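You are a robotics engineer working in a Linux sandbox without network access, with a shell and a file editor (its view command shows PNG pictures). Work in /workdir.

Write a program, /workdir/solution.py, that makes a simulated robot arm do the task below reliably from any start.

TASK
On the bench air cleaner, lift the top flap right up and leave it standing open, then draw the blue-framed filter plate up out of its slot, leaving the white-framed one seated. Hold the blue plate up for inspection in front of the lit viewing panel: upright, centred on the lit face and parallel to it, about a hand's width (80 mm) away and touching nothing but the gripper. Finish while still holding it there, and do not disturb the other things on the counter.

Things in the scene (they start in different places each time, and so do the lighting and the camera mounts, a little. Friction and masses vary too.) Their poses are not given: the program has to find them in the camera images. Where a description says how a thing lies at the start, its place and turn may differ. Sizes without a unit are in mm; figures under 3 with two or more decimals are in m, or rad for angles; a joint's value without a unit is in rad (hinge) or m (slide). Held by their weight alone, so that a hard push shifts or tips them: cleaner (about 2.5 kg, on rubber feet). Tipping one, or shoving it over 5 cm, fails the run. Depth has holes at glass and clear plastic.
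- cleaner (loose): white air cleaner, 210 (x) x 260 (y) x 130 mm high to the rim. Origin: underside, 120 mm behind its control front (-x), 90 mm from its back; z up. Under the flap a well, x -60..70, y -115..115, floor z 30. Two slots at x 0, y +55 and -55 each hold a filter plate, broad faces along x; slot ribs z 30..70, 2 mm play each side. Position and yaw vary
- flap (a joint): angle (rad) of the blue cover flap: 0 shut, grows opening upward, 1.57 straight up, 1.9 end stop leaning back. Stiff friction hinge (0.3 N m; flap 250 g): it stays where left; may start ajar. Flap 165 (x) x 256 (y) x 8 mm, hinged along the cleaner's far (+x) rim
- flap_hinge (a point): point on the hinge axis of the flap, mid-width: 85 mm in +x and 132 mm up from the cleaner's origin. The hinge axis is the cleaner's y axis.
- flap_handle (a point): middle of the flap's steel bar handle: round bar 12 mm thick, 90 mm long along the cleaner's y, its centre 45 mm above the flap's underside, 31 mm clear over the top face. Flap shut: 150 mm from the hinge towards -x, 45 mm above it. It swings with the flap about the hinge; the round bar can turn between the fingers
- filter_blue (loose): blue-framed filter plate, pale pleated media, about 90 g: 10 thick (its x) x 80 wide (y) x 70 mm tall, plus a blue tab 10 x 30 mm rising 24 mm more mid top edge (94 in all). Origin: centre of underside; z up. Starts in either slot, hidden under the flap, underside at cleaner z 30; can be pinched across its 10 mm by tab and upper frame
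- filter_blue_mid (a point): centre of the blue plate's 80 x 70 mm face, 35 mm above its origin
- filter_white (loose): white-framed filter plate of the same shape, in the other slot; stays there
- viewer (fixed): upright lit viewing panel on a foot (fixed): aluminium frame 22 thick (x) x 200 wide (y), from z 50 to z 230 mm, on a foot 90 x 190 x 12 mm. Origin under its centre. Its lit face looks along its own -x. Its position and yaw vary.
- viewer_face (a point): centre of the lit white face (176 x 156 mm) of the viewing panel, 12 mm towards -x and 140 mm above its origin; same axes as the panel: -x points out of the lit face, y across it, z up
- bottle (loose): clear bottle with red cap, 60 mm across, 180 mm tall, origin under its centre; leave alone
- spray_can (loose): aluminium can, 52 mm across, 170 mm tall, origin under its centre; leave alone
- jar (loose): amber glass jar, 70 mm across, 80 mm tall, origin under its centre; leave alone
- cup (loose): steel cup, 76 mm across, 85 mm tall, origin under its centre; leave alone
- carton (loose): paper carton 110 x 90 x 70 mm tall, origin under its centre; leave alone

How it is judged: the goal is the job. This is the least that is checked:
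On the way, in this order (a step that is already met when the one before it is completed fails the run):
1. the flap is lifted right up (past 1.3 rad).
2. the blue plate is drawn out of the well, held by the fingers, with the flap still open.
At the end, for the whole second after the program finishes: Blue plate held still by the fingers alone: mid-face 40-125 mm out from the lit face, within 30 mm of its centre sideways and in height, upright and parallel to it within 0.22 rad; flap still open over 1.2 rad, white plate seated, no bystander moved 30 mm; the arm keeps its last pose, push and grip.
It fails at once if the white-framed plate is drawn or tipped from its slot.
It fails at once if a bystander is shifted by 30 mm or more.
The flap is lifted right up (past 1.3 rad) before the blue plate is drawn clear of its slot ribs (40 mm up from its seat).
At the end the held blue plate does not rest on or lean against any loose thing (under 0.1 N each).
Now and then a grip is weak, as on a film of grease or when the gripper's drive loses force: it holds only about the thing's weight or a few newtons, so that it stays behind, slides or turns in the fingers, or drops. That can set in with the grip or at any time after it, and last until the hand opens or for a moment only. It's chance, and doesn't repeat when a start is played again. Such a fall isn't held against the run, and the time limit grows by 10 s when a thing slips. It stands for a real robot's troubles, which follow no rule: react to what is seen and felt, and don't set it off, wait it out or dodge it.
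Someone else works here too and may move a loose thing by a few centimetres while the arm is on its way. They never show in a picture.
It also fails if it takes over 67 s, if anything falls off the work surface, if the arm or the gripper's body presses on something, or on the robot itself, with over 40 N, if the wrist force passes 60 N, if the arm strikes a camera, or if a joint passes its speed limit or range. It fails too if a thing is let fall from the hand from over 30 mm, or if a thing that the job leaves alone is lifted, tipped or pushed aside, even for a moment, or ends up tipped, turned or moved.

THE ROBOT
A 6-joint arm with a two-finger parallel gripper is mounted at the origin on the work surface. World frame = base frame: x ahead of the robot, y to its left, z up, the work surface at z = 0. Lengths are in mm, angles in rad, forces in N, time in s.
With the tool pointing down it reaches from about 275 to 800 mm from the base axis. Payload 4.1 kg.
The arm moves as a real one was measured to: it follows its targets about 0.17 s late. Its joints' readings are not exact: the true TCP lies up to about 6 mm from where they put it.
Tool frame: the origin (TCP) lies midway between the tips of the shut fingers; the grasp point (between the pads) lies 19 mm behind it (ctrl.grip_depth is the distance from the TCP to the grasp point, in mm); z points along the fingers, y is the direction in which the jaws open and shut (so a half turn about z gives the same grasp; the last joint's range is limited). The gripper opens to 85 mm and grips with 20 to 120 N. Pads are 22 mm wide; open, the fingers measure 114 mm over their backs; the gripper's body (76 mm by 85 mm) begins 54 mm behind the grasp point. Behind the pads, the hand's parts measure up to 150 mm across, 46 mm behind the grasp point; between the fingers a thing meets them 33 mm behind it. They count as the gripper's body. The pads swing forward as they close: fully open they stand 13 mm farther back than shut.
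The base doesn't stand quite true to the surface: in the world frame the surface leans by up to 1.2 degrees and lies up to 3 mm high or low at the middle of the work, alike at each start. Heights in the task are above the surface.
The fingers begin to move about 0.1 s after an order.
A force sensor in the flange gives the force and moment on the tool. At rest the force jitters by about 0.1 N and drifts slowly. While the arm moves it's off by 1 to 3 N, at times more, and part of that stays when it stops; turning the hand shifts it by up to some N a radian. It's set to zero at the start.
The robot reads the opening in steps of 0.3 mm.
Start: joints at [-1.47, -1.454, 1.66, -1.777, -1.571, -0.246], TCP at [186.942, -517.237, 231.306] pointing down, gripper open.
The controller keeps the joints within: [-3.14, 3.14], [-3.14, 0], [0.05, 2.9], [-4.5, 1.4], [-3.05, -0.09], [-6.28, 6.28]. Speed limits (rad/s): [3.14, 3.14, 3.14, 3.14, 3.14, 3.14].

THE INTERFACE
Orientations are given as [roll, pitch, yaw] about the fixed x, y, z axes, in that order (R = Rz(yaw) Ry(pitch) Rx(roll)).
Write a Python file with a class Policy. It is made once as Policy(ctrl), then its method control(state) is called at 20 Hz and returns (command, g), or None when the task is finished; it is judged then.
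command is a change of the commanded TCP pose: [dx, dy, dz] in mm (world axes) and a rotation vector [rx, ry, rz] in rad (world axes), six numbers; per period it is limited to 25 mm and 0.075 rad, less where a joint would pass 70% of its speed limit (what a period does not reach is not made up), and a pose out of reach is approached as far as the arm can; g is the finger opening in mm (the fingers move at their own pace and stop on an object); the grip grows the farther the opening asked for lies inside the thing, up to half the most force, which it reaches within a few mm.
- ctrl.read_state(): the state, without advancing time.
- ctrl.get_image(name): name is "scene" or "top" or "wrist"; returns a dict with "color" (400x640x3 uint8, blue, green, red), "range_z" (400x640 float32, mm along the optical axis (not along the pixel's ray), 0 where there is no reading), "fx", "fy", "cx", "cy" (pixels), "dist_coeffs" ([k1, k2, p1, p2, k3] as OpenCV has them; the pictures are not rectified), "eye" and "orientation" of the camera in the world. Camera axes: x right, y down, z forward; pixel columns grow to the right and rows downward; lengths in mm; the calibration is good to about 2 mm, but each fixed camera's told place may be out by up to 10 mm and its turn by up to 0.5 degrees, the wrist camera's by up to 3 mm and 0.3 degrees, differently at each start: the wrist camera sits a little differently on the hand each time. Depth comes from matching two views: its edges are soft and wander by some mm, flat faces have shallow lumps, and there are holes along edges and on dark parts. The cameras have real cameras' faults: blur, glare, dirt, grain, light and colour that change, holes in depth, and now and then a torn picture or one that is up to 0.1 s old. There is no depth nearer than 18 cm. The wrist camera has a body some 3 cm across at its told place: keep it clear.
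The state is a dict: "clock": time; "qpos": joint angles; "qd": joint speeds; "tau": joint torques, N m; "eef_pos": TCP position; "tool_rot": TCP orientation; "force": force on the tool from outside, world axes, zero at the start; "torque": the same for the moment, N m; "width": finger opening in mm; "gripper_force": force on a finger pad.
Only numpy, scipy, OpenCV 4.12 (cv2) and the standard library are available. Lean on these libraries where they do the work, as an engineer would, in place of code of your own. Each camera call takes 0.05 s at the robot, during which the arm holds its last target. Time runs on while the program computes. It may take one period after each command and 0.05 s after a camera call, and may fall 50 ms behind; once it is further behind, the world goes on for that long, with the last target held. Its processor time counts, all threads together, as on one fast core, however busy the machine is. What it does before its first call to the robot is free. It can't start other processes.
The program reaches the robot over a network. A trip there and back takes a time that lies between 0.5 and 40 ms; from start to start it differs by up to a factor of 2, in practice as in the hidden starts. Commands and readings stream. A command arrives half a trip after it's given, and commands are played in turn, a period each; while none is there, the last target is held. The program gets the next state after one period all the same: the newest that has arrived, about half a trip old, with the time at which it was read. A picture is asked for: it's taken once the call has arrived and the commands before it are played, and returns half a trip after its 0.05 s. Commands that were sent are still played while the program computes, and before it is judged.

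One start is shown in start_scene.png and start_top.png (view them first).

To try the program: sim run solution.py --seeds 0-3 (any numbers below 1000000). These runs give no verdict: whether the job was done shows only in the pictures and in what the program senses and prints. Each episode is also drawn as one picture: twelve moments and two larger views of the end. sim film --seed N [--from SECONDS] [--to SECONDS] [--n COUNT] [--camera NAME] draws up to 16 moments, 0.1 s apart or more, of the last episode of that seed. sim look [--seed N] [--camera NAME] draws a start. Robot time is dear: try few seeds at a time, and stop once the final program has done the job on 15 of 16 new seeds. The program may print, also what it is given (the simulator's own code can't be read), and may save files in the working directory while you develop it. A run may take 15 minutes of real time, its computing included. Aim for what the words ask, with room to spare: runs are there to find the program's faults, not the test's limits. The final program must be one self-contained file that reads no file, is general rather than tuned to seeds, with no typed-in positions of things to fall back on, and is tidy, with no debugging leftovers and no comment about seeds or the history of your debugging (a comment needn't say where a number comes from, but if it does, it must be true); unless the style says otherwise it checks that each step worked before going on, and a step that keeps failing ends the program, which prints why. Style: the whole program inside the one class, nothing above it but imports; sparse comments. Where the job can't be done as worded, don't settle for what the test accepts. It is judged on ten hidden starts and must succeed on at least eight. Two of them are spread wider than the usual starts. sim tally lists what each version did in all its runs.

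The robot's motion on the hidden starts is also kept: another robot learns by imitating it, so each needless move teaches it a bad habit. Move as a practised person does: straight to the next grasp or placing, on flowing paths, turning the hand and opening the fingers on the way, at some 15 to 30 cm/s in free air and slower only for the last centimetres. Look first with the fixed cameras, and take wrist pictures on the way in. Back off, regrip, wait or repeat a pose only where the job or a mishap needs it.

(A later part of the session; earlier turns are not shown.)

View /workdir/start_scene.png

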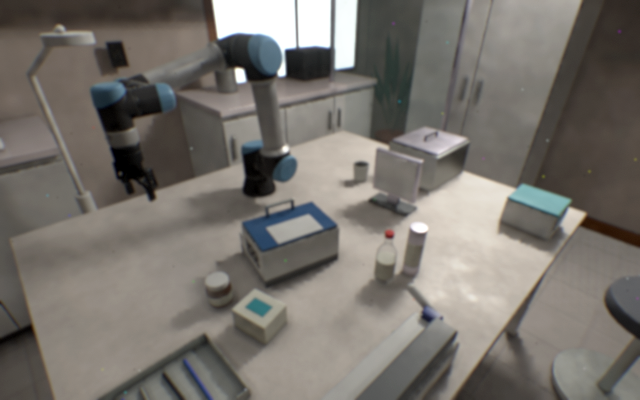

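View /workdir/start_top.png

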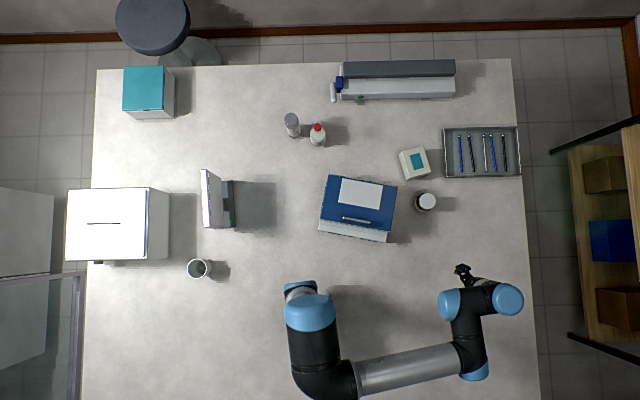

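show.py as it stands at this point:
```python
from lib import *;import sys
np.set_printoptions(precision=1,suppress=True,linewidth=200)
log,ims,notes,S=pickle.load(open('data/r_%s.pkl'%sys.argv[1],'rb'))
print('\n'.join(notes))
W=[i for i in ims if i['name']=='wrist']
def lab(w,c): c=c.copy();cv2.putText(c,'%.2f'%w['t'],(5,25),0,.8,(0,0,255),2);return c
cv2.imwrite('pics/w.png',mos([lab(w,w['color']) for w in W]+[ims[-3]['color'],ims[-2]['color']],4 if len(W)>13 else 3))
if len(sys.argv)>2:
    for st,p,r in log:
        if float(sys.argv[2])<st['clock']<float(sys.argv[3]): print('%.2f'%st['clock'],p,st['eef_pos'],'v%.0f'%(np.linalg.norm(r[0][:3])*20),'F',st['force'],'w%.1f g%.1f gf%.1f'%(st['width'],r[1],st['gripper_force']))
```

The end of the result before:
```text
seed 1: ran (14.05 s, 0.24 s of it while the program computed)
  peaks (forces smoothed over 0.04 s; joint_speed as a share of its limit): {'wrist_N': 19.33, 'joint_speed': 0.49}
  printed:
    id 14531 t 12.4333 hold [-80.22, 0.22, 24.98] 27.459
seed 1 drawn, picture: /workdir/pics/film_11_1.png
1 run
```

```bash
cd /workdir; python3 show.py 14531 0 14
```

View /workdir/pics/film_11_1.png

View /workdir/pics/w.png

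```text
0.00 fit_flap [[502.18, -127.56, -3.93, 0.22], 0.065] 124ms
0.00 find_cleaner [[502.18, -127.56, -3.93, 0.22], 0.065] 156ms
0.00 fit_viewer [602.62, 379.5, 139.93, 1.82] 16ms
0.00 find_viewer [602.62, 379.5, 139.93, 1.82] 112ms
0.00 fit_viewer [619.01, 362.74, 145.3, 1.84] 36ms
0.00 find_viewer [619.01, 362.74, 145.3, 1.84] 124ms
1.88 fit_flap [[512.01, -144.88, 5.69, 0.22], 0.076] 24ms
2.22 fit_flap [[511.82, -144.46, 5.68, 0.22], 0.076] 22ms
2.55 fit_flap [[511.82, -143.72, 5.93, 0.22], 0.075] 24ms
5.73 fit_seated_plate [501.33, -88.6, 34.38, 0.23] 11ms
6.81 fit_seated_plate [501.16, -89.21, 34.4, 0.22] 8ms
7.18 fit_seated_plate [501.64, -88.81, 34.69, 0.22] 8ms
7.51 fit_seated_plate [501.71, -89.04, 34.9, 0.23] 8ms
8.69 plan_carry [[481.52, -7.04, 5.69], 235.685] 34ms
10.49 fit_viewer None 0ms
10.93 fit_viewer [612.67, 364.1, 142.61, 1.79] 65ms
11.26 fit_viewer [612.6, 364.42, 142.61, 1.8] 112ms
12.43 fit_viewer [612.55, 364.64, 142.61, 1.81] 52ms
0.43 [ 190.1 -512.6  231.8] [ 186.9 -517.2  231.3] v75 F [-0.1  0.  -0.3] w85.5 g39.3 gf0.0
0.48 [ 193.2 -508.   232.2] [ 187.  -517.1  231.3] v112 F [ 0.1 -0.2  0. ] w85.5 g39.3 gf0.0
0.53 [ 197.4 -501.8  232.8] [ 187.4 -516.6  231.3] v150 F [-0.9 -0.3  0. ] w83.0 g39.3 gf0.0
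0.58 [ 202.7 -494.   233.6] [ 188.3 -515.2  231.5] v188 F [-0.  -0.2 -0.2] w76.4 g39.3 gf0.0
0.63 [ 209.  -484.7  234.5] [ 190.1 -512.6  231.6] v225 F [-0.4 -0.1 -0.5] w69.9 g39.3 gf0.0
0.68 [ 216.2 -474.   235.5] [ 192.7 -508.7  232. ] v260 F [-0.3 -0.2 -0.9] w62.7 g39.3 gf0.0
0.73 [ 223.5 -463.3  236.5] [ 196.4 -503.4  232.6] v260 F [-1.4 -0.2 -1.3] w55.2 g39.3 gf0.0
0.78 [ 230.8 -452.6  237.6] [ 201.1 -496.6  233.2] v260 F [-0.6 -0.1 -0.6] w47.7 g39.3 gf0.0
0.83 [ 238.1 -441.8  238.6] [ 206.7 -488.4  234.1] v260 F [-0.5 -0.5  0.2] w40.6 g39.3 gf0.0
0.88 [ 245.3 -431.1  239.7] [ 213.1 -479.2  235. ] v260 F [-0.5  0.2 -0.4] w39.3 g39.3 gf0.0
0.93 [ 252.6 -420.4  240.7] [ 219.9 -469.3  236. ] v260 F [-1.3  0.1 -0.7] w39.3 g39.3 gf0.0
0.98 [ 259.9 -409.7  241.7] [ 226.9 -459.1  237.1] v260 F [ 0.2 -0.3  0.2] w39.3 g39.3 gf0.0
1.03 [ 267.1 -398.9  242.8] [ 234.1 -448.7  238.1] v260 F [-0.4 -0.9  1.4] w39.3 g39.3 gf0.0
1.08 [ 274.4 -388.2  243.8] [ 241.3 -438.1  239.2] v260 F [-0.6  0.1  0.7] w39.3 g39.3 gf0.0
1.13 [ 281.7 -377.5  244.9] [ 248.5 -427.5  240.2] v260 F [-0.7  0.3  0. ] w39.3 g39.3 gf0.0
1.18 [ 289.  -366.8  245.9] [ 255.8 -416.8  241.2] v260 F [-1.1  0.2 -0.3] w39.3 g39.3 gf0.0
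1.23 [ 296.2 -356.   246.9] [ 263.1 -406.1  242.3] v260 F [-0.6  0.6 -0.4] w39.3 g39.3 gf0.0
1.28 [ 303.5 -345.3  248. ] [ 270.3 -395.4  243.3] v260 F [0.2 0.5 0.6] w39.3 g39.3 gf0.0
1.33 [ 310.8 -334.6  249. ] [ 277.6 -384.7  244.3] v260 F [ 0.6 -0.5  0.8] w39.3 g39.3 gf0.0
1.38 [ 318.  -323.9  250.1] [ 284.9 -374.   245.4] v260 F [0.9 0.7 0.7] w39.3 g39.3 gf0.0
1.43 [ 325.3 -313.1  251.1] [ 292.2 -363.2  246.4] v260 F [ 1.3  1.2 -1.3] w39.3 g39.3 gf0.0
1.48 [ 332.6 -302.4  252.1] [ 299.4 -352.5  247.4] v260 F [0.4 0.  1. ] w39.3 g39.3 gf0.0
1.53 [ 339.9 -291.7  253.2] [ 306.7 -341.8  248.4] v260 F [-0.5  1.1  0.3] w39.3 g39.3 gf0.0
1.58 [ 347.1 -281.   254.2] [ 314.  -331.1  249.5] v260 F [-0.5  0.7 -1.1] w39.3 g39.3 gf0.0
1.63 [ 354.4 -270.2  255.3] [ 321.3 -320.4  250.5] v260 F [-0.9  0.7 -0.4] w39.3 g39.3 gf0.0
1.68 [ 361.7 -259.5  256.3] [ 328.5 -309.7  251.6] v260 F [-0.8 -0.2 -0.3] w39.3 g39.3 gf0.0
1.73 [ 368.9 -248.8  257.3] [ 335.8 -298.9  252.6] v260 F [-0.6  0.7 -0.2] w39.3 g39.3 gf0.0
1.78 [ 376.2 -238.1  258.4] [ 343.1 -288.2  253.6] v260 F [-1.1  0.4  0.4] w39.3 g39.3 gf0.0
1.83 [ 383.5 -227.3  259.1] [ 350.3 -277.5  254.6] v260 F [-0.7 -0.1  1.1] w39.3 g39.3 gf0.0
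1.88 [ 393.  -220.1  261.8] [ 357.6 -266.8  255.7] v244 F [-0.6  0.5  1.3] w39.3 g39.3 gf0.0
2.02 [ 402.7 -213.1  263.9] [ 375.2 -240.6  258.1] v243 F [ 0.3  1.7 -0.5] w39.3 g39.3 gf0.0
2.07 [ 412.  -205.3  265. ] [ 379.3 -234.5  258.7] v243 F [-1.5 -0.4 -1. ] w39.3 g39.3 gf0.0
2.12 [ 420.6 -196.6  264.5] [ 384.3 -229.1  259.7] v246 F [-1.6 -0.7 -0.6] w39.3 g39.3 gf0.0
2.17 [ 428.8 -187.4  262.4] [ 391.  -223.3  261.2] v249 F [-0.7  0.2 -1.2] w39.3 g39.3 gf0.0
2.22 [ 436.3 -178.2  258.3] [ 398.7 -216.8  262.6] v252 F [ 0.  -0.7 -0.1] w39.3 g39.3 gf0.0
2.35 [ 442.2 -170.8  252.9] [ 418.9 -197.9  263.2] v218 F [ 1.4  1.4 -0.1] w39.3 g39.3 gf0.0
2.40 [ 446.6 -165.   246.1] [ 423.6 -193.   262.7] v199 F [-0.4 -0.6  1.1] w39.3 g39.3 gf0.0
2.45 [ 449.7 -161.1  238. ] [ 428.4 -187.8  261.2] v191 F [-0.6 -1.   0.7] w39.3 g39.3 gf0.0
2.50 [ 451.6 -158.7  228.4] [ 433.5 -181.8  258.4] v200 F [-0.4  0.3  0.6] w39.3 g39.3 gf0.0
2.55 [ 452.1 -157.6  218.6] [ 438.6 -175.7  254. ] v199 F [0.1 0.5 0.6] w39.3 g39.3 gf0.0
2.68 [ 452.1 -157.3  210.7] [ 447.8 -163.7  237.6] v157 F [ 0.2  0.  -0.6] w39.3 g39.3 gf0.0
2.73 [ 452.1 -157.2  204.7] [ 449.5 -161.5  233.2] v120 F [-1.   0.3  0.6] w39.3 g39.3 gf0.0
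2.78 [ 452.1 -157.1  200.7] [ 450.7 -160.1  228.1] v81 F [-0.3  1.   1.8] w39.3 g39.3 gf0.0
2.83 [ 452.  -157.1  197.2] [ 451.4 -159.   221.9] v70 F [-0.3  0.6  0.5] w39.3 g39.3 gf0.0
2.88 [ 452.  -157.   193.7] [ 451.7 -158.3  215.5] v70 F [-1.1  0.3  0.2] w39.3 g39.3 gf0.0
2.93 [ 452.  -157.   190.2] [ 451.9 -157.8  209.7] v70 F [-1.1  0.1  0.6] w39.3 g39.3 gf0.0
2.98 [ 452.  -157.   186.7] [ 452.  -157.5  204.8] v70 F [-0.9  0.1 -0.2] w39.3 g39.3 gf0.0
3.03 [ 452.  -157.   183.2] [ 452.  -157.3  200.5] v70 F [0.7 0.5 0.2] w39.3 g39.3 gf0.0
3.08 [ 452.  -157.   180.8] [ 452.1 -157.2  196.5] v47 F [-0.8 -0.1 -0.1] w39.3 g39.3 gf0.0
3.13 [ 452.  -157.   179.7] [ 452.1 -157.1  192.7] v22 F [-0.7  0.4  0.9] w39.3 g39.3 gf0.0
3.18 [ 452.  -157.   178.9] [ 452.1 -157.1  189.1] v15 F [-0.4  0.1  0.1] w39.3 g39.3 gf0.0
3.23 [ 452.  -157.   178.7] [ 452.  -157.   185.9] v4 F [ 0.3  0.2 -0.7] w39.3 g39.3 gf0.0
3.28 [ 452.  -157.   178.7] [ 452.  -157.   183.4] v0 F [-0.1  0.4 -0.2] w39.3 g8.0 gf0.0
3.33 [ 452.  -157.   178.7] [ 452.  -157.   181.6] v0 F [-1.1  0.2 -0.3] w39.3 g8.0 gf0.0
3.38 [ 452.  -157.   178.7] [ 452.  -157.   180.4] v0 F [-0.8  0.   0.1] w39.3 g8.0 gf0.0
3.43 [ 452.  -157.   178.7] [ 452.  -157.   179.7] v0 F [-0.6  0.4  0.4] w36.8 g8.0 gf0.0
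3.48 [ 452.  -157.   178.7] [ 452.  -157.   179.2] v0 F [-0.2  0.5  0.4] w29.6 g8.0 gf0.0
3.53 [ 452.  -157.   178.7] [ 452. -157.  179.] v0 F [-0.2  0.7  0.1] w22.5 g8.0 gf0.0
3.58 [ 452.  -157.   178.7] [ 452.  -157.   178.9] v0 F [-0.2  0.7 -0.2] w14.7 g8.0 gf0.0
3.63 [ 452.  -157.   178.7] [ 451.5 -157.2  178.7] v0 F [-6.1 -0.8  1.7] w10.0 g8.0 gf58.5
3.68 [ 452.  -157.   178.7] [ 451.6 -157.2  178.7] v0 F [-7.4 -0.7  3.2] w10.0 g8.0 gf58.5
3.73 [ 452.2 -156.9  179.7] [ 451.6 -157.2  178.7] v20 F [-7.9 -0.8  3.2] w10.0 g8.0 gf58.5
3.78 [ 452.8 -156.8  181.7] [ 451.6 -157.2  178.7] v40 F [-7.8 -0.7  3.2] w10.0 g8.0 gf58.5
3.83 [ 453.8 -156.6  184.5] [ 451.5 -157.1  178.8] v60 F [-7.3 -1.   1.2] w10.0 g8.0 gf58.4
3.88 [ 455.4 -156.2  188.2] [ 451.5 -157.1  178.9] v80 F [-5.8 -2.  -1.8] w10.0 g8.0 gf58.4
3.93 [ 457.5 -155.8  192.7] [ 451.8 -157.   179.7] v100 F [-5.1 -1.7 -2.5] w10.0 g8.0 gf58.4
3.98 [ 460.2 -155.2  198. ] [ 452.4 -156.9  181.3] v120 F [-4.7 -1.8 -3.4] w10.0 g8.0 gf58.4
4.03 [ 463.6 -154.4  204.1] [ 453.3 -156.7  183.6] v140 F [-4.6 -1.4 -4.7] w10.0 g8.0 gf58.3
4.08 [ 467.8 -153.5  210.8] [ 454.6 -156.4  186.7] v160 F [-4.4 -1.6 -5.6] w10.0 g8.0 gf58.3
4.13 [ 472.6 -152.4  217.7] [ 456.3 -156.   190.6] v170 F [-5.5 -2.5 -5.4] w10.0 g8.0 gf58.3
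4.18 [ 477.8 -151.3  224.3] [ 458.6 -155.5  195.2] v170 F [-7.6 -2.7 -5.5] w10.0 g8.0 gf58.2
4.23 [ 483.3 -150.   230.7] [ 461.5 -154.8  200.7] v170 F [-11.7  -1.8  -2.7] w10.0 g8.0 gf58.4
4.28 [ 489.1 -148.8  236.8] [ 465.2 -154.   206.7] v170 F [-12.6  -0.   -1.5] w10.0 g8.0 gf58.3
4.33 [ 495.1 -147.4  242.7] [ 469.5 -153.1  213.1] v170 F [-14.2  -0.8   0.6] w10.0 g8.0 gf58.4
4.38 [ 501.5 -146.   248.2] [ 474.3 -152.1  219.5] v170 F [-14.    0.4   1.5] w10.0 g8.0 gf58.5
4.43 [ 508.1 -144.6  253.3] [ 479.5 -151.   225.9] v170 F [-14.4  -0.6   2.5] w10.0 g8.0 gf58.6
4.48 [ 514.9 -143.   258.1] [ 485.  -149.8  232.1] v170 F [-14.7   0.2   3.8] w9.7 g8.0 gf58.6
4.53 [ 522.  -141.5  262.6] [ 490.8 -148.5  238.2] v170 F [-16.7   0.9   6.3] w9.7 g8.0 gf58.6
4.58 [ 529.3 -139.9  266.7] [ 497.  -147.2  243.9] v170 F [-16.1   0.2   7.4] w9.7 g8.0 gf58.7
4.63 [ 536.7 -138.2  270.4] [ 503.4 -145.8  249.4] v170 F [-15.6   1.4   8.8] w9.7 g8.0 gf58.6
4.68 [ 544.4 -136.5  273.7] [ 510.  -144.3  254.6] v170 F [-16.1   1.2   9. ] w9.7 g8.0 gf58.5
4.73 [ 552.2 -134.7  276.6] [ 517.  -142.7  259.4] v170 F [-14.8   2.2  10.9] w9.7 g8.0 gf58.4
4.78 [ 560.2 -132.9  279. ] [ 524.1 -141.1  263.8] v170 F [-14.5   2.1   9.9] w9.7 g8.0 gf58.4
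4.83 [ 568.3 -131.   280.9] [ 531.5 -139.5  267.9] v170 F [-13.6   3.   11.1] w9.7 g8.0 gf58.4
4.88 [ 576.5 -129.2  282.4] [ 539.1 -137.8  271.5] v170 F [-12.7   2.8  10.3] w9.7 g8.0 gf58.4
4.93 [ 584.7 -127.3  283.3] [ 546.8 -136.   274.8] v170 F [-12.5   3.3   9.9] w9.7 g8.0 gf58.4
4.98 [ 593.  -125.4  283.8] [ 554.8 -134.2  277.5] v170 F [-12.5   2.2  11.3] w9.7 g8.0 gf58.4
5.03 [ 601.3 -123.5  283.9] [ 562.8 -132.4  279.9] v170 F [-11.3   3.4  11.7] w9.7 g8.0 gf58.4
5.08 [ 609.6 -121.6  283.4] [ 570.9 -130.5  281.8] v170 F [-11.    4.8  11.9] w9.7 g8.0 gf58.5
5.13 [ 617.8 -119.7  282.6] [ 579.2 -128.7  283.2] v170 F [-8.9  4.1 13. ] w9.7 g8.0 gf58.5
5.18 [ 626.  -117.8  281.3] [ 587.5 -126.8  284.1] v170 F [-9.2  4.1 14.2] w9.7 g8.0 gf58.4
5.23 [ 633.  -116.2  279.6] [ 595.7 -124.9  284.1] v147 F [-7.3  3.8  9.6] w9.7 g8.0 gf61.0
5.28 [ 639.  -114.9  278.2] [ 603.9 -123.   284. ] v125 F [-4.6  2.4 14. ] w9.7 g8.0 gf60.7
5.33 [ 643.8 -113.8  277.1] [ 612.2 -121.2  283.5] v102 F [-5.3  3.1 18.7] w9.7 g8.0 gf61.2
5.38 [ 647.4 -113.   275.8] [ 620.  -119.4  282.7] v78 F [-6.8  1.2  8.7] w9.7 g8.0 gf59.7
5.43 [ 649.8 -112.5  274.9] [ 627.1 -117.8  281.1] v52 F [-5.8  0.1  6. ] w9.7 g8.0 gf60.5
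5.48 [ 649.9 -112.5  274.8] [ 633.5 -116.4  279.8] v3 F [-5.9  1.4  5.3] w9.7 g8.0 gf59.7
5.53 [ 649.9 -112.5  274.8] [ 638.7 -115.1  278.4] v0 F [-4.7  0.7  6.7] w9.7 g8.0 gf59.9
5.58 [ 649.9 -112.5  274.8] [ 643.  -114.2  277.3] v0 F [-4.   0.3  6.9] w9.7 g8.0 gf59.5
5.63 [ 649.9 -112.5  274.8] [ 645.7 -113.5  276.4] v0 F [-4.5  0.2  7. ] w9.7 g23.0 gf59.5
5.68 [ 649.9 -112.5  274.8] [ 647.4 -113.1  275.9] v0 F [-5.   0.2  6.8] w9.7 g23.0 gf59.5
5.73 [ 649.9 -112.5  276.7] [ 648.3 -112.9  275.5] v38 F [-5.5  0.   7.1] w9.7 g23.0 gf59.4
5.86 [ 649.9 -112.5  280.4] [ 649.6 -112.6  275. ] v75 F [-0.7 -0.6 -0.1] w22.2 g23.0 gf0.0
5.91 [ 649.9 -112.5  286.1] [ 649.7 -112.5  274.9] v112 F [-1.   0.  -0.3] w23.1 g23.0 gf0.0
5.96 [ 649.9 -112.5  293.6] [ 649.8 -112.5  275.5] v150 F [-1.3 -0.1 -0.6] w23.1 g23.0 gf0.0
6.01 [ 649.9 -112.5  302.9] [ 649.8 -112.5  277.2] v188 F [-1.1 -0.1 -0.9] w23.1 g23.0 gf0.0
6.06 [ 649.5 -112.4  313.7] [ 649.8 -112.5  280.2] v215 F [ 0.4 -0.2 -0.8] w23.1 g23.0 gf0.0
6.11 [ 647.1 -112.   322.2] [ 649.8 -112.5  284.9] v176 F [-0.9  0.9 -1.8] w23.1 g32.0 gf0.0
6.16 [ 642.9 -111.4  329.1] [ 649.9 -112.5  291.4] v163 F [-0.1  0.4 -1.8] w23.1 g32.0 gf0.0
6.21 [ 636.5 -110.3  334.6] [ 649.8 -112.6  299.3] v169 F [-0.3  0.4  0. ] w23.1 g32.0 gf0.0
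6.26 [ 627.7 -108.9  338.8] [ 648.9 -112.5  307.8] v197 F [0.1 0.9 0.2] w25.6 g32.0 gf0.0
6.31 [ 616.4 -107.1  341.6] [ 646.9 -112.1  315.8] v235 F [ 0.7 -0.4 -0.2] w31.5 g32.0 gf0.0
6.36 [ 603.7 -105.1  342.6] [ 643.2 -111.6  323. ] v260 F [ 0.7  0.4 -0.1] w32.1 g32.0 gf0.0
6.41 [ 590.8 -103.   342.7] [ 637.6 -110.7  329. ] v260 F [1.5 0.5 0.9] w32.1 g32.0 gf0.0
6.46 [ 578.  -100.9  342.6] [ 630.  -109.5  334. ] v260 F [ 1.2 -0.4 -0.4] w32.1 g32.0 gf0.0
6.51 [565.2 -98.9 341.4] [ 620.6 -108.   337.6] v260 F [ 1.4 -0.6  0.6] w32.1 g32.0 gf0.0
6.56 [552.8 -96.9 338.2] [ 609.7 -106.3  340. ] v260 F [0.7 1.  0.4] w32.1 g32.0 gf0.0
6.61 [542.  -95.1 333. ] [ 597.9 -104.4  341.4] v243 F [-0.1  0.  -0.4] w32.1 g32.0 gf0.0
6.66 [532.1 -93.5 325.6] [ 585.8 -102.5  341.8] v248 F [-0.7 -0.6  0.4] w32.1 g32.0 gf0.0
6.71 [523.5 -92.2 316.1] [ 573.5 -100.5  341. ] v258 F [-1.6 -1.1  2. ] w32.1 g32.0 gf0.0
6.76 [516.7 -91.1 305.1] [561.7 -98.6 338.5] v260 F [-0.1 -0.6  1.8] w32.1 g32.0 gf0.0
6.81 [511.4 -90.5 293.3] [550.6 -96.8 334.3] v260 F [-0.2  1.1  0.4] w32.1 g32.0 gf0.0
6.93 [507.6 -90.  280.9] [528.2 -93.1 317.1] v260 F [-2.   0.6 -0.9] w32.1 g32.0 gf0.0
6.98 [504.8 -89.6 268.2] [523.1 -92.2 311.6] v260 F [-0.3 -0.1  0.9] w32.1 g32.0 gf0.0
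7.03 [502.9 -89.4 255.3] [518.9 -91.7 305.2] v260 F [-0.1 -0.   0.7] w32.1 g32.0 gf0.0
7.08 [501.8 -89.3 242.4] [514.9 -91.1 296.5] v260 F [-0.6  0.2  1.6] w32.1 g32.0 gf0.0
7.13 [501.3 -89.2 229.4] [511.3 -90.7 286.2] v260 F [-1.2  1.1  2. ] w32.1 g32.0 gf0.0
7.18 [501.4 -89.  216.4] [508.3 -90.3 274.8] v259 F [-1.6  0.6 -0.2] w32.1 g32.0 gf0.0
7.31 [501.5 -88.9 203.5] [503.5 -89.6 245.8] v260 F [-1.3 -0.2 -0.9] w32.1 g32.0 gf0.0
7.36 [501.5 -88.9 190.5] [502.6 -89.4 238.1] v260 F [-1.7 -0.6  1.3] w32.1 g32.0 gf0.0
7.41 [501.6 -88.9 177.5] [502.3 -89.4 230.2] v260 F [-1.1 -0.5  2. ] w32.1 g32.0 gf0.0
7.46 [501.6 -88.8 164.5] [502.3 -89.4 220.5] v260 F [-0.1 -0.3  2. ] w32.1 g32.0 gf0.0
7.51 [501.6 -88.9 152. ] [502.2 -89.3 209.4] v250 F [-0.5 -1.1  1.6] w32.1 g32.0 gf0.0
7.64 [501.7 -89.  141.4] [501.8 -89.  179.3] v211 F [-0.4 -0.5 -1. ] w32.1 g32.0 gf0.0
7.69 [501.7 -89.  132.8] [501.8 -89.  172.2] v174 F [-0.6 -0.1  0.5] w32.1 g32.0 gf0.0
7.74 [501.7 -89.  126. ] [502.  -89.1 165. ] v136 F [-0.3 -0.9  2.7] w32.1 g32.0 gf0.0
7.79 [501.7 -89.  121. ] [502.1 -89.1 156.5] v99 F [-0.7 -0.5  1. ] w32.1 g32.0 gf0.0
7.84 [501.7 -89.  117.5] [502.  -89.1 147.6] v70 F [-0.8  1.3  0.2] w32.1 g32.0 gf0.0
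7.89 [501.7 -89.  114. ] [501.9 -89.1 139.3] v70 F [-0.1 -0.1 -0.6] w32.1 g32.0 gf0.0
7.94 [501.7 -89.  110.5] [501.8 -89.1 132.2] v70 F [ 0.7 -0.4  0.8] w32.1 g32.0 gf0.0
7.99 [501.7 -89.  107. ] [501.8 -89.1 126.3] v70 F [0.  0.3 1.1] w32.1 g32.0 gf0.0
8.04 [501.7 -89.  103.5] [501.7 -89.  121.4] v70 F [-1.1 -0.1  0.2] w32.1 g32.0 gf0.0
8.09 [501.7 -89.  100. ] [501.7 -89.1 117.2] v70 F [-0.4  0.2  0.6] w32.1 g32.0 gf0.0
8.14 [501.7 -89.   96.6] [501.8 -89.1 113.3] v68 F [0.3 0.8 0.9] w32.1 g32.0 gf0.0
8.19 [501.7 -89.   96.1] [501.8 -89.1 109.5] v10 F [-0.2  0.9 -0.1] w32.1 g32.0 gf0.0
8.24 [501.7 -89.   94.9] [501.8 -89.1 105.9] v24 F [-1.   0.6 -0. ] w32.1 g32.0 gf0.0
8.29 [501.7 -89.   94.9] [501.7 -89.  102.5] v0 F [-0.9 -0.2  1. ] w32.1 g0.0 gf0.0
8.34 [501.7 -89.   94.9] [501.7 -89.   99.9] v0 F [ 0.3 -0.7 -0.2] w32.1 g0.0 gf0.0
8.39 [501.7 -89.   94.9] [501.7 -89.   98. ] v0 F [-0.4  0.   0.2] w32.1 g0.0 gf0.0
8.44 [501.7 -89.   94.9] [501.7 -89.   96.6] v0 F [-0.7  0.4 -0.6] w29.6 g0.0 gf0.0
8.49 [501.7 -89.   94.9] [501.6 -89.   95.8] v0 F [-0.1  0.3  0.1] w22.5 g0.0 gf0.0
8.54 [501.7 -89.   94.9] [501.7 -89.   95.4] v0 F [-0.6  0.4  0.1] w15.0 g0.0 gf0.0
8.59 [501.7 -89.   94.9] [501.7 -89.   95.2] v0 F [-0.6 -1.2  1.8] w9.4 g0.0 gf59.0
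8.64 [501.7 -89.   94.9] [501.8 -89.1  95.2] v0 F [-1.9  1.   5.2] w9.4 g0.0 gf59.7
8.69 [501.7 -89.   96.8] [501.8 -89.1  95.2] v38 F [-2.1  1.   5.7] w9.4 g0.0 gf59.8
8.74 [501.7 -89.  100.5] [501.8 -89.1  95.2] v75 F [-2.2  1.1  6. ] w9.4 g0.0 gf59.9
8.79 [501.7 -89.  106.2] [501.8 -89.1  95.3] v112 F [-0.8  0.8  1.6] w9.4 g0.0 gf59.3
8.84 [501.7 -89.  113.7] [501.6 -89.   95.7] v150 F [-0.6 -0.1 -0.7] w9.4 g0.0 gf59.0
8.89 [501.7 -89.  123. ] [501.5 -89.   97.3] v188 F [-0.8 -0.1 -1.6] w9.4 g0.0 gf59.0
8.94 [501.7 -89.  134.3] [501.5 -89.  100.3] v225 F [-0.8  0.  -2.9] w9.4 g0.0 gf59.0
8.99 [501.7 -89.  147.3] [501.5 -89.  105. ] v260 F [-0.1  0.3 -2.7] w9.4 g0.0 gf59.0
9.04 [501.7 -89.  160.3] [501.6 -89.  111.4] v260 F [ 0.2 -0.1 -3.2] w9.4 g0.0 gf59.0
9.09 [501.7 -89.  173.3] [501.6 -89.  119.6] v260 F [-0.5 -0.2 -2.9] w9.4 g0.0 gf59.0
9.14 [501.7 -89.  186.3] [501.8 -89.1 129.6] v260 F [-0.3  0.5 -1.4] w9.4 g0.0 gf59.0
9.19 [501.7 -89.  198.7] [502.  -89.2 140.8] v249 F [-0.   0.2 -0.5] w9.4 g0.0 gf59.0
9.24 [501.6 -88.7 209.1] [502.1 -89.2 152.8] v208 F [ 0.3  0.5 -1.4] w9.4 g0.0 gf59.0
9.29 [501.1 -86.5 217.4] [502.2 -89.3 165.2] v172 F [ 0.3  1.8 -1. ] w9.4 g0.0 gf59.0
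9.34 [500.1 -82.3 224.1] [502.3 -89.3 177.7] v159 F [-0.7 -0.7 -0.8] w9.4 g0.0 gf59.0
9.39 [498.6 -76.3 229.4] [502.3 -89.1 189.5] v164 F [-0.7 -0.3 -1.6] w9.4 g0.0 gf59.0
9.44 [496.5 -67.9 233.1] [502.1 -88.3 200.2] v188 F [-0.1 -0.7  0.4] w9.4 g0.0 gf59.0
9.49 [493.8 -57.1 235.2] [501.5 -86.2 209.4] v226 F [-0.1 -0.1 -1.3] w9.4 g0.0 gf59.0
9.54 [490.8 -44.5 235.7] [500.6 -82.7 217.2] v260 F [-0.1 -0.3 -0.4] w9.4 g0.0 gf59.0
9.59 [489.3 -31.6 235.7] [499.2 -77.4 223.4] v260 F [-0.1 -0.7  0.2] w9.4 g0.0 gf59.0
9.64 [489.5 -18.6 235.7] [497.4 -70.  228.1] v260 F [-0.1 -1.9 -0.8] w9.4 g0.0 gf59.0
9.69 [491.1  -5.7 235.7] [495.3 -60.7 231.2] v260 F [ 0.5 -0.6  0.3] w9.4 g0.0 gf59.0
9.74 [493.9   7.  235.7] [493.3 -49.9 233.2] v260 F [-0.5 -1.4  0.2] w9.4 g0.0 gf59.0
9.79 [497.3  18.6 235.7] [492.  -38.2 234.3] v243 F [-1.4 -1.9  0.2] w9.4 g0.0 gf58.9
9.84 [501.1  29.5 235.7] [491.8 -26.  234.9] v230 F [-1.4 -1.1 -0.1] w9.4 g0.0 gf58.9
9.89 [505.3  39.7 235.7] [492.6 -13.7 235.3] v221 F [-1.7 -0.8 -1.1] w9.4 g0.0 gf58.9
9.94 [509.8  49.5 235.7] [494.4  -1.6 235.4] v214 F [-2.1 -0.8 -1.8] w9.4 g0.0 gf58.9
9.99 [514.3  58.9 235.7] [497.   10.1 235.6] v209 F [-2.3 -0.3 -1.9] w9.4 g0.0 gf58.9
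10.04 [518.9  68.  235.7] [500.2  21.3 235.7] v205 F [-1.1 -1.2 -0.2] w9.4 g0.0 gf58.9
10.09 [523.4  77.1 235.7] [503.8  31.9 235.7] v202 F [-1.9 -0.5 -1.4] w9.4 g0.0 gf58.9
10.14 [527.9  86.1 235.7] [507.9  42.  235.7] v200 F [-1.7 -1.6 -0.1] w9.4 g0.0 gf58.9
10.19 [532.3  95.  235.7] [512.1  51.8 235.8] v200 F [-2.8  0.3  0.2] w9.4 g0.0 gf58.9
10.24 [536.8 103.9 235.7] [516.4  61.3 235.7] v200 F [-3.3 -0.9  0.2] w9.4 g0.0 gf58.9
10.29 [541.2 112.9 235.7] [520.8  70.5 235.8] v201 F [-1.9 -1.6 -0.8] w9.4 g0.0 gf58.9
10.34 [545.7 122.  235.7] [525.3  79.7 235.8] v203 F [-2.7 -2.  -0.7] w9.4 g0.0 gf58.9
10.39 [550.3 131.2 235.7] [529.7  88.7 235.8] v206 F [-3.9 -1.3 -1.2] w9.4 g0.0 gf58.9
10.44 [555.  140.6 235.7] [534.1  97.7 235.8] v210 F [-4.3 -1.   0.5] w9.4 g0.0 gf58.9
10.49 [559.8 150.3 235.7] [538.6 106.8 235.8] v216 F [-4.1 -1.1 -1.2] w9.4 g0.0 gf58.9
10.62 [564.8 160.3 235.7] [549.7 129.2 235.7] v223 F [-3.6  0.2 -2.4] w9.4 g0.0 gf58.9
10.68 [570.  170.7 235.7] [552.2 134.6 235.6] v233 F [-6.5 -1.4 -1.1] w9.4 g0.0 gf58.9
10.72 [575.5 181.7 235.7] [555.  140.3 235.6] v246 F [-5.9 -1.5 -1.4] w9.4 g0.0 gf58.9
10.78 [581.3 193.4 235.7] [558.7 147.5 235.7] v260 F [-7.2  0.  -0.3] w9.4 g0.0 gf58.9
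10.82 [587.1 205.  235.7] [563.  155.9 235.8] v260 F [-7.1  1.1 -0.4] w9.4 g0.0 gf58.9
10.88 [592.8 216.6 235.7] [567.8 165.3 235.8] v260 F [-6.8 -0.4 -1. ] w9.4 g0.0 gf58.9
10.93 [598.4 225.9 235.7] [572.9 175.5 235.9] v216 F [-6.5 -0.5 -1.2] w9.4 g0.0 gf58.9
11.06 [604.1 236.  235.7] [586.4 202.6 235.8] v233 F [-7.3  2.8 -0.3] w9.4 g0.0 gf58.9
11.11 [609.8 246.7 235.2] [589.4 209.1 235.6] v243 F [-7.6  0.6 -1.2] w9.4 g0.0 gf58.9
11.16 [615.3 257.2 232.8] [592.8 215.4 235.6] v241 F [-7.6  0.2 -1. ] w9.4 g0.0 gf58.9
11.21 [619.8 265.7 228.7] [597.  222.9 235.7] v210 F [-7.9 -0.  -0.6] w9.4 g0.0 gf58.9
11.26 [623.7 272.9 222.8] [601.9 231.5 235.6] v202 F [-6.9  1.3  0. ] w9.4 g0.0 gf58.9
11.38 [626.8 278.6 215. ] [613.6 253.3 232. ] v202 F [-6.4  3.5 -0.2] w9.4 g0.0 gf58.9
11.43 [628.7 282.3 206.8] [616.4 259.  230.2] v184 F [-8.5  1.  -1.4] w9.4 g0.0 gf58.9
11.48 [629.8 284.3 199.9] [619.3 264.2 227.6] v144 F [-7.7  1.5 -0.1] w9.4 g0.0 gf58.9
11.53 [630.4 285.3 194.7] [622.2 269.5 223.4] v107 F [-7.6  0.8  0.2] w9.4 g0.0 gf58.9
11.58 [630.6 285.8 191.3] [624.7 274.3 217.5] v70 F [-7.3  2.8 -0.2] w9.4 g0.0 gf58.9
11.63 [630.8 286.1 187.8] [626.7 278.2 211. ] v70 F [-8.2  2.2 -0.8] w9.4 g0.0 gf58.9
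11.68 [631.  286.4 184.3] [628.1 281.1 204.7] v70 F [-8.2  1.4 -1.6] w9.4 g0.0 gf58.9
11.73 [631.  286.5 180.8] [629.1 283.  199.3] v70 F [-6.9  2.  -1.8] w9.4 g0.0 gf58.9
11.78 [631.1 286.6 177.3] [629.8 284.3 194.7] v70 F [-7.4  1.8 -1.2] w9.4 g0.0 gf58.9
11.83 [631.1 286.6 173.8] [630.3 285.2 190.6] v70 F [-7.5  1.2  0.4] w9.4 g0.0 gf58.9
11.88 [631.1 286.6 170.6] [630.6 285.8 186.8] v64 F [-7.4  2.5 -0.5] w9.4 g0.0 gf58.9
11.93 [631.1 286.6 169.3] [630.8 286.1 183.1] v27 F [-7.2  1.6 -0. ] w9.4 g0.0 gf58.9
11.98 [631.1 286.6 168.2] [630.9 286.3 179.5] v22 F [-7.3  1.2 -0.7] w9.4 g0.0 gf58.9
12.03 [631.1 286.6 167.7] [630.9 286.4 176.2] v10 F [-6.9  1.3 -0.7] w9.4 g0.0 gf58.9
12.08 [631.1 286.6 167.6] [630.9 286.5 173.3] v1 F [-7.3  1.7 -1.3] w9.4 g0.0 gf58.9
12.13 [631.1 286.6 167.6] [630.9 286.5 171.2] v0 F [-7.6  1.9 -1.2] w9.4 g0.0 gf58.9
12.18 [631.1 286.6 167.6] [631.  286.5 169.7] v0 F [-7.5  2.  -1.2] w9.4 g0.0 gf58.9
12.23 [631.1 286.6 167.6] [631.  286.5 168.7] v0 F [-8.1  2.6 -0.6] w9.4 g0.0 gf58.9
12.28 [631.1 286.6 167.6] [631.  286.5 168.2] v0 F [-7.7  2.2 -0.4] w9.4 g0.0 gf58.9
12.33 [631.1 286.6 167.6] [631.  286.6 167.8] v0 F [-7.6  1.6 -0.1] w9.4 g0.0 gf58.9
12.38 [631.1 286.6 167.6] [631.  286.6 167.7] v0 F [-7.7  1.7 -0.5] w9.4 g0.0 gf58.9
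```

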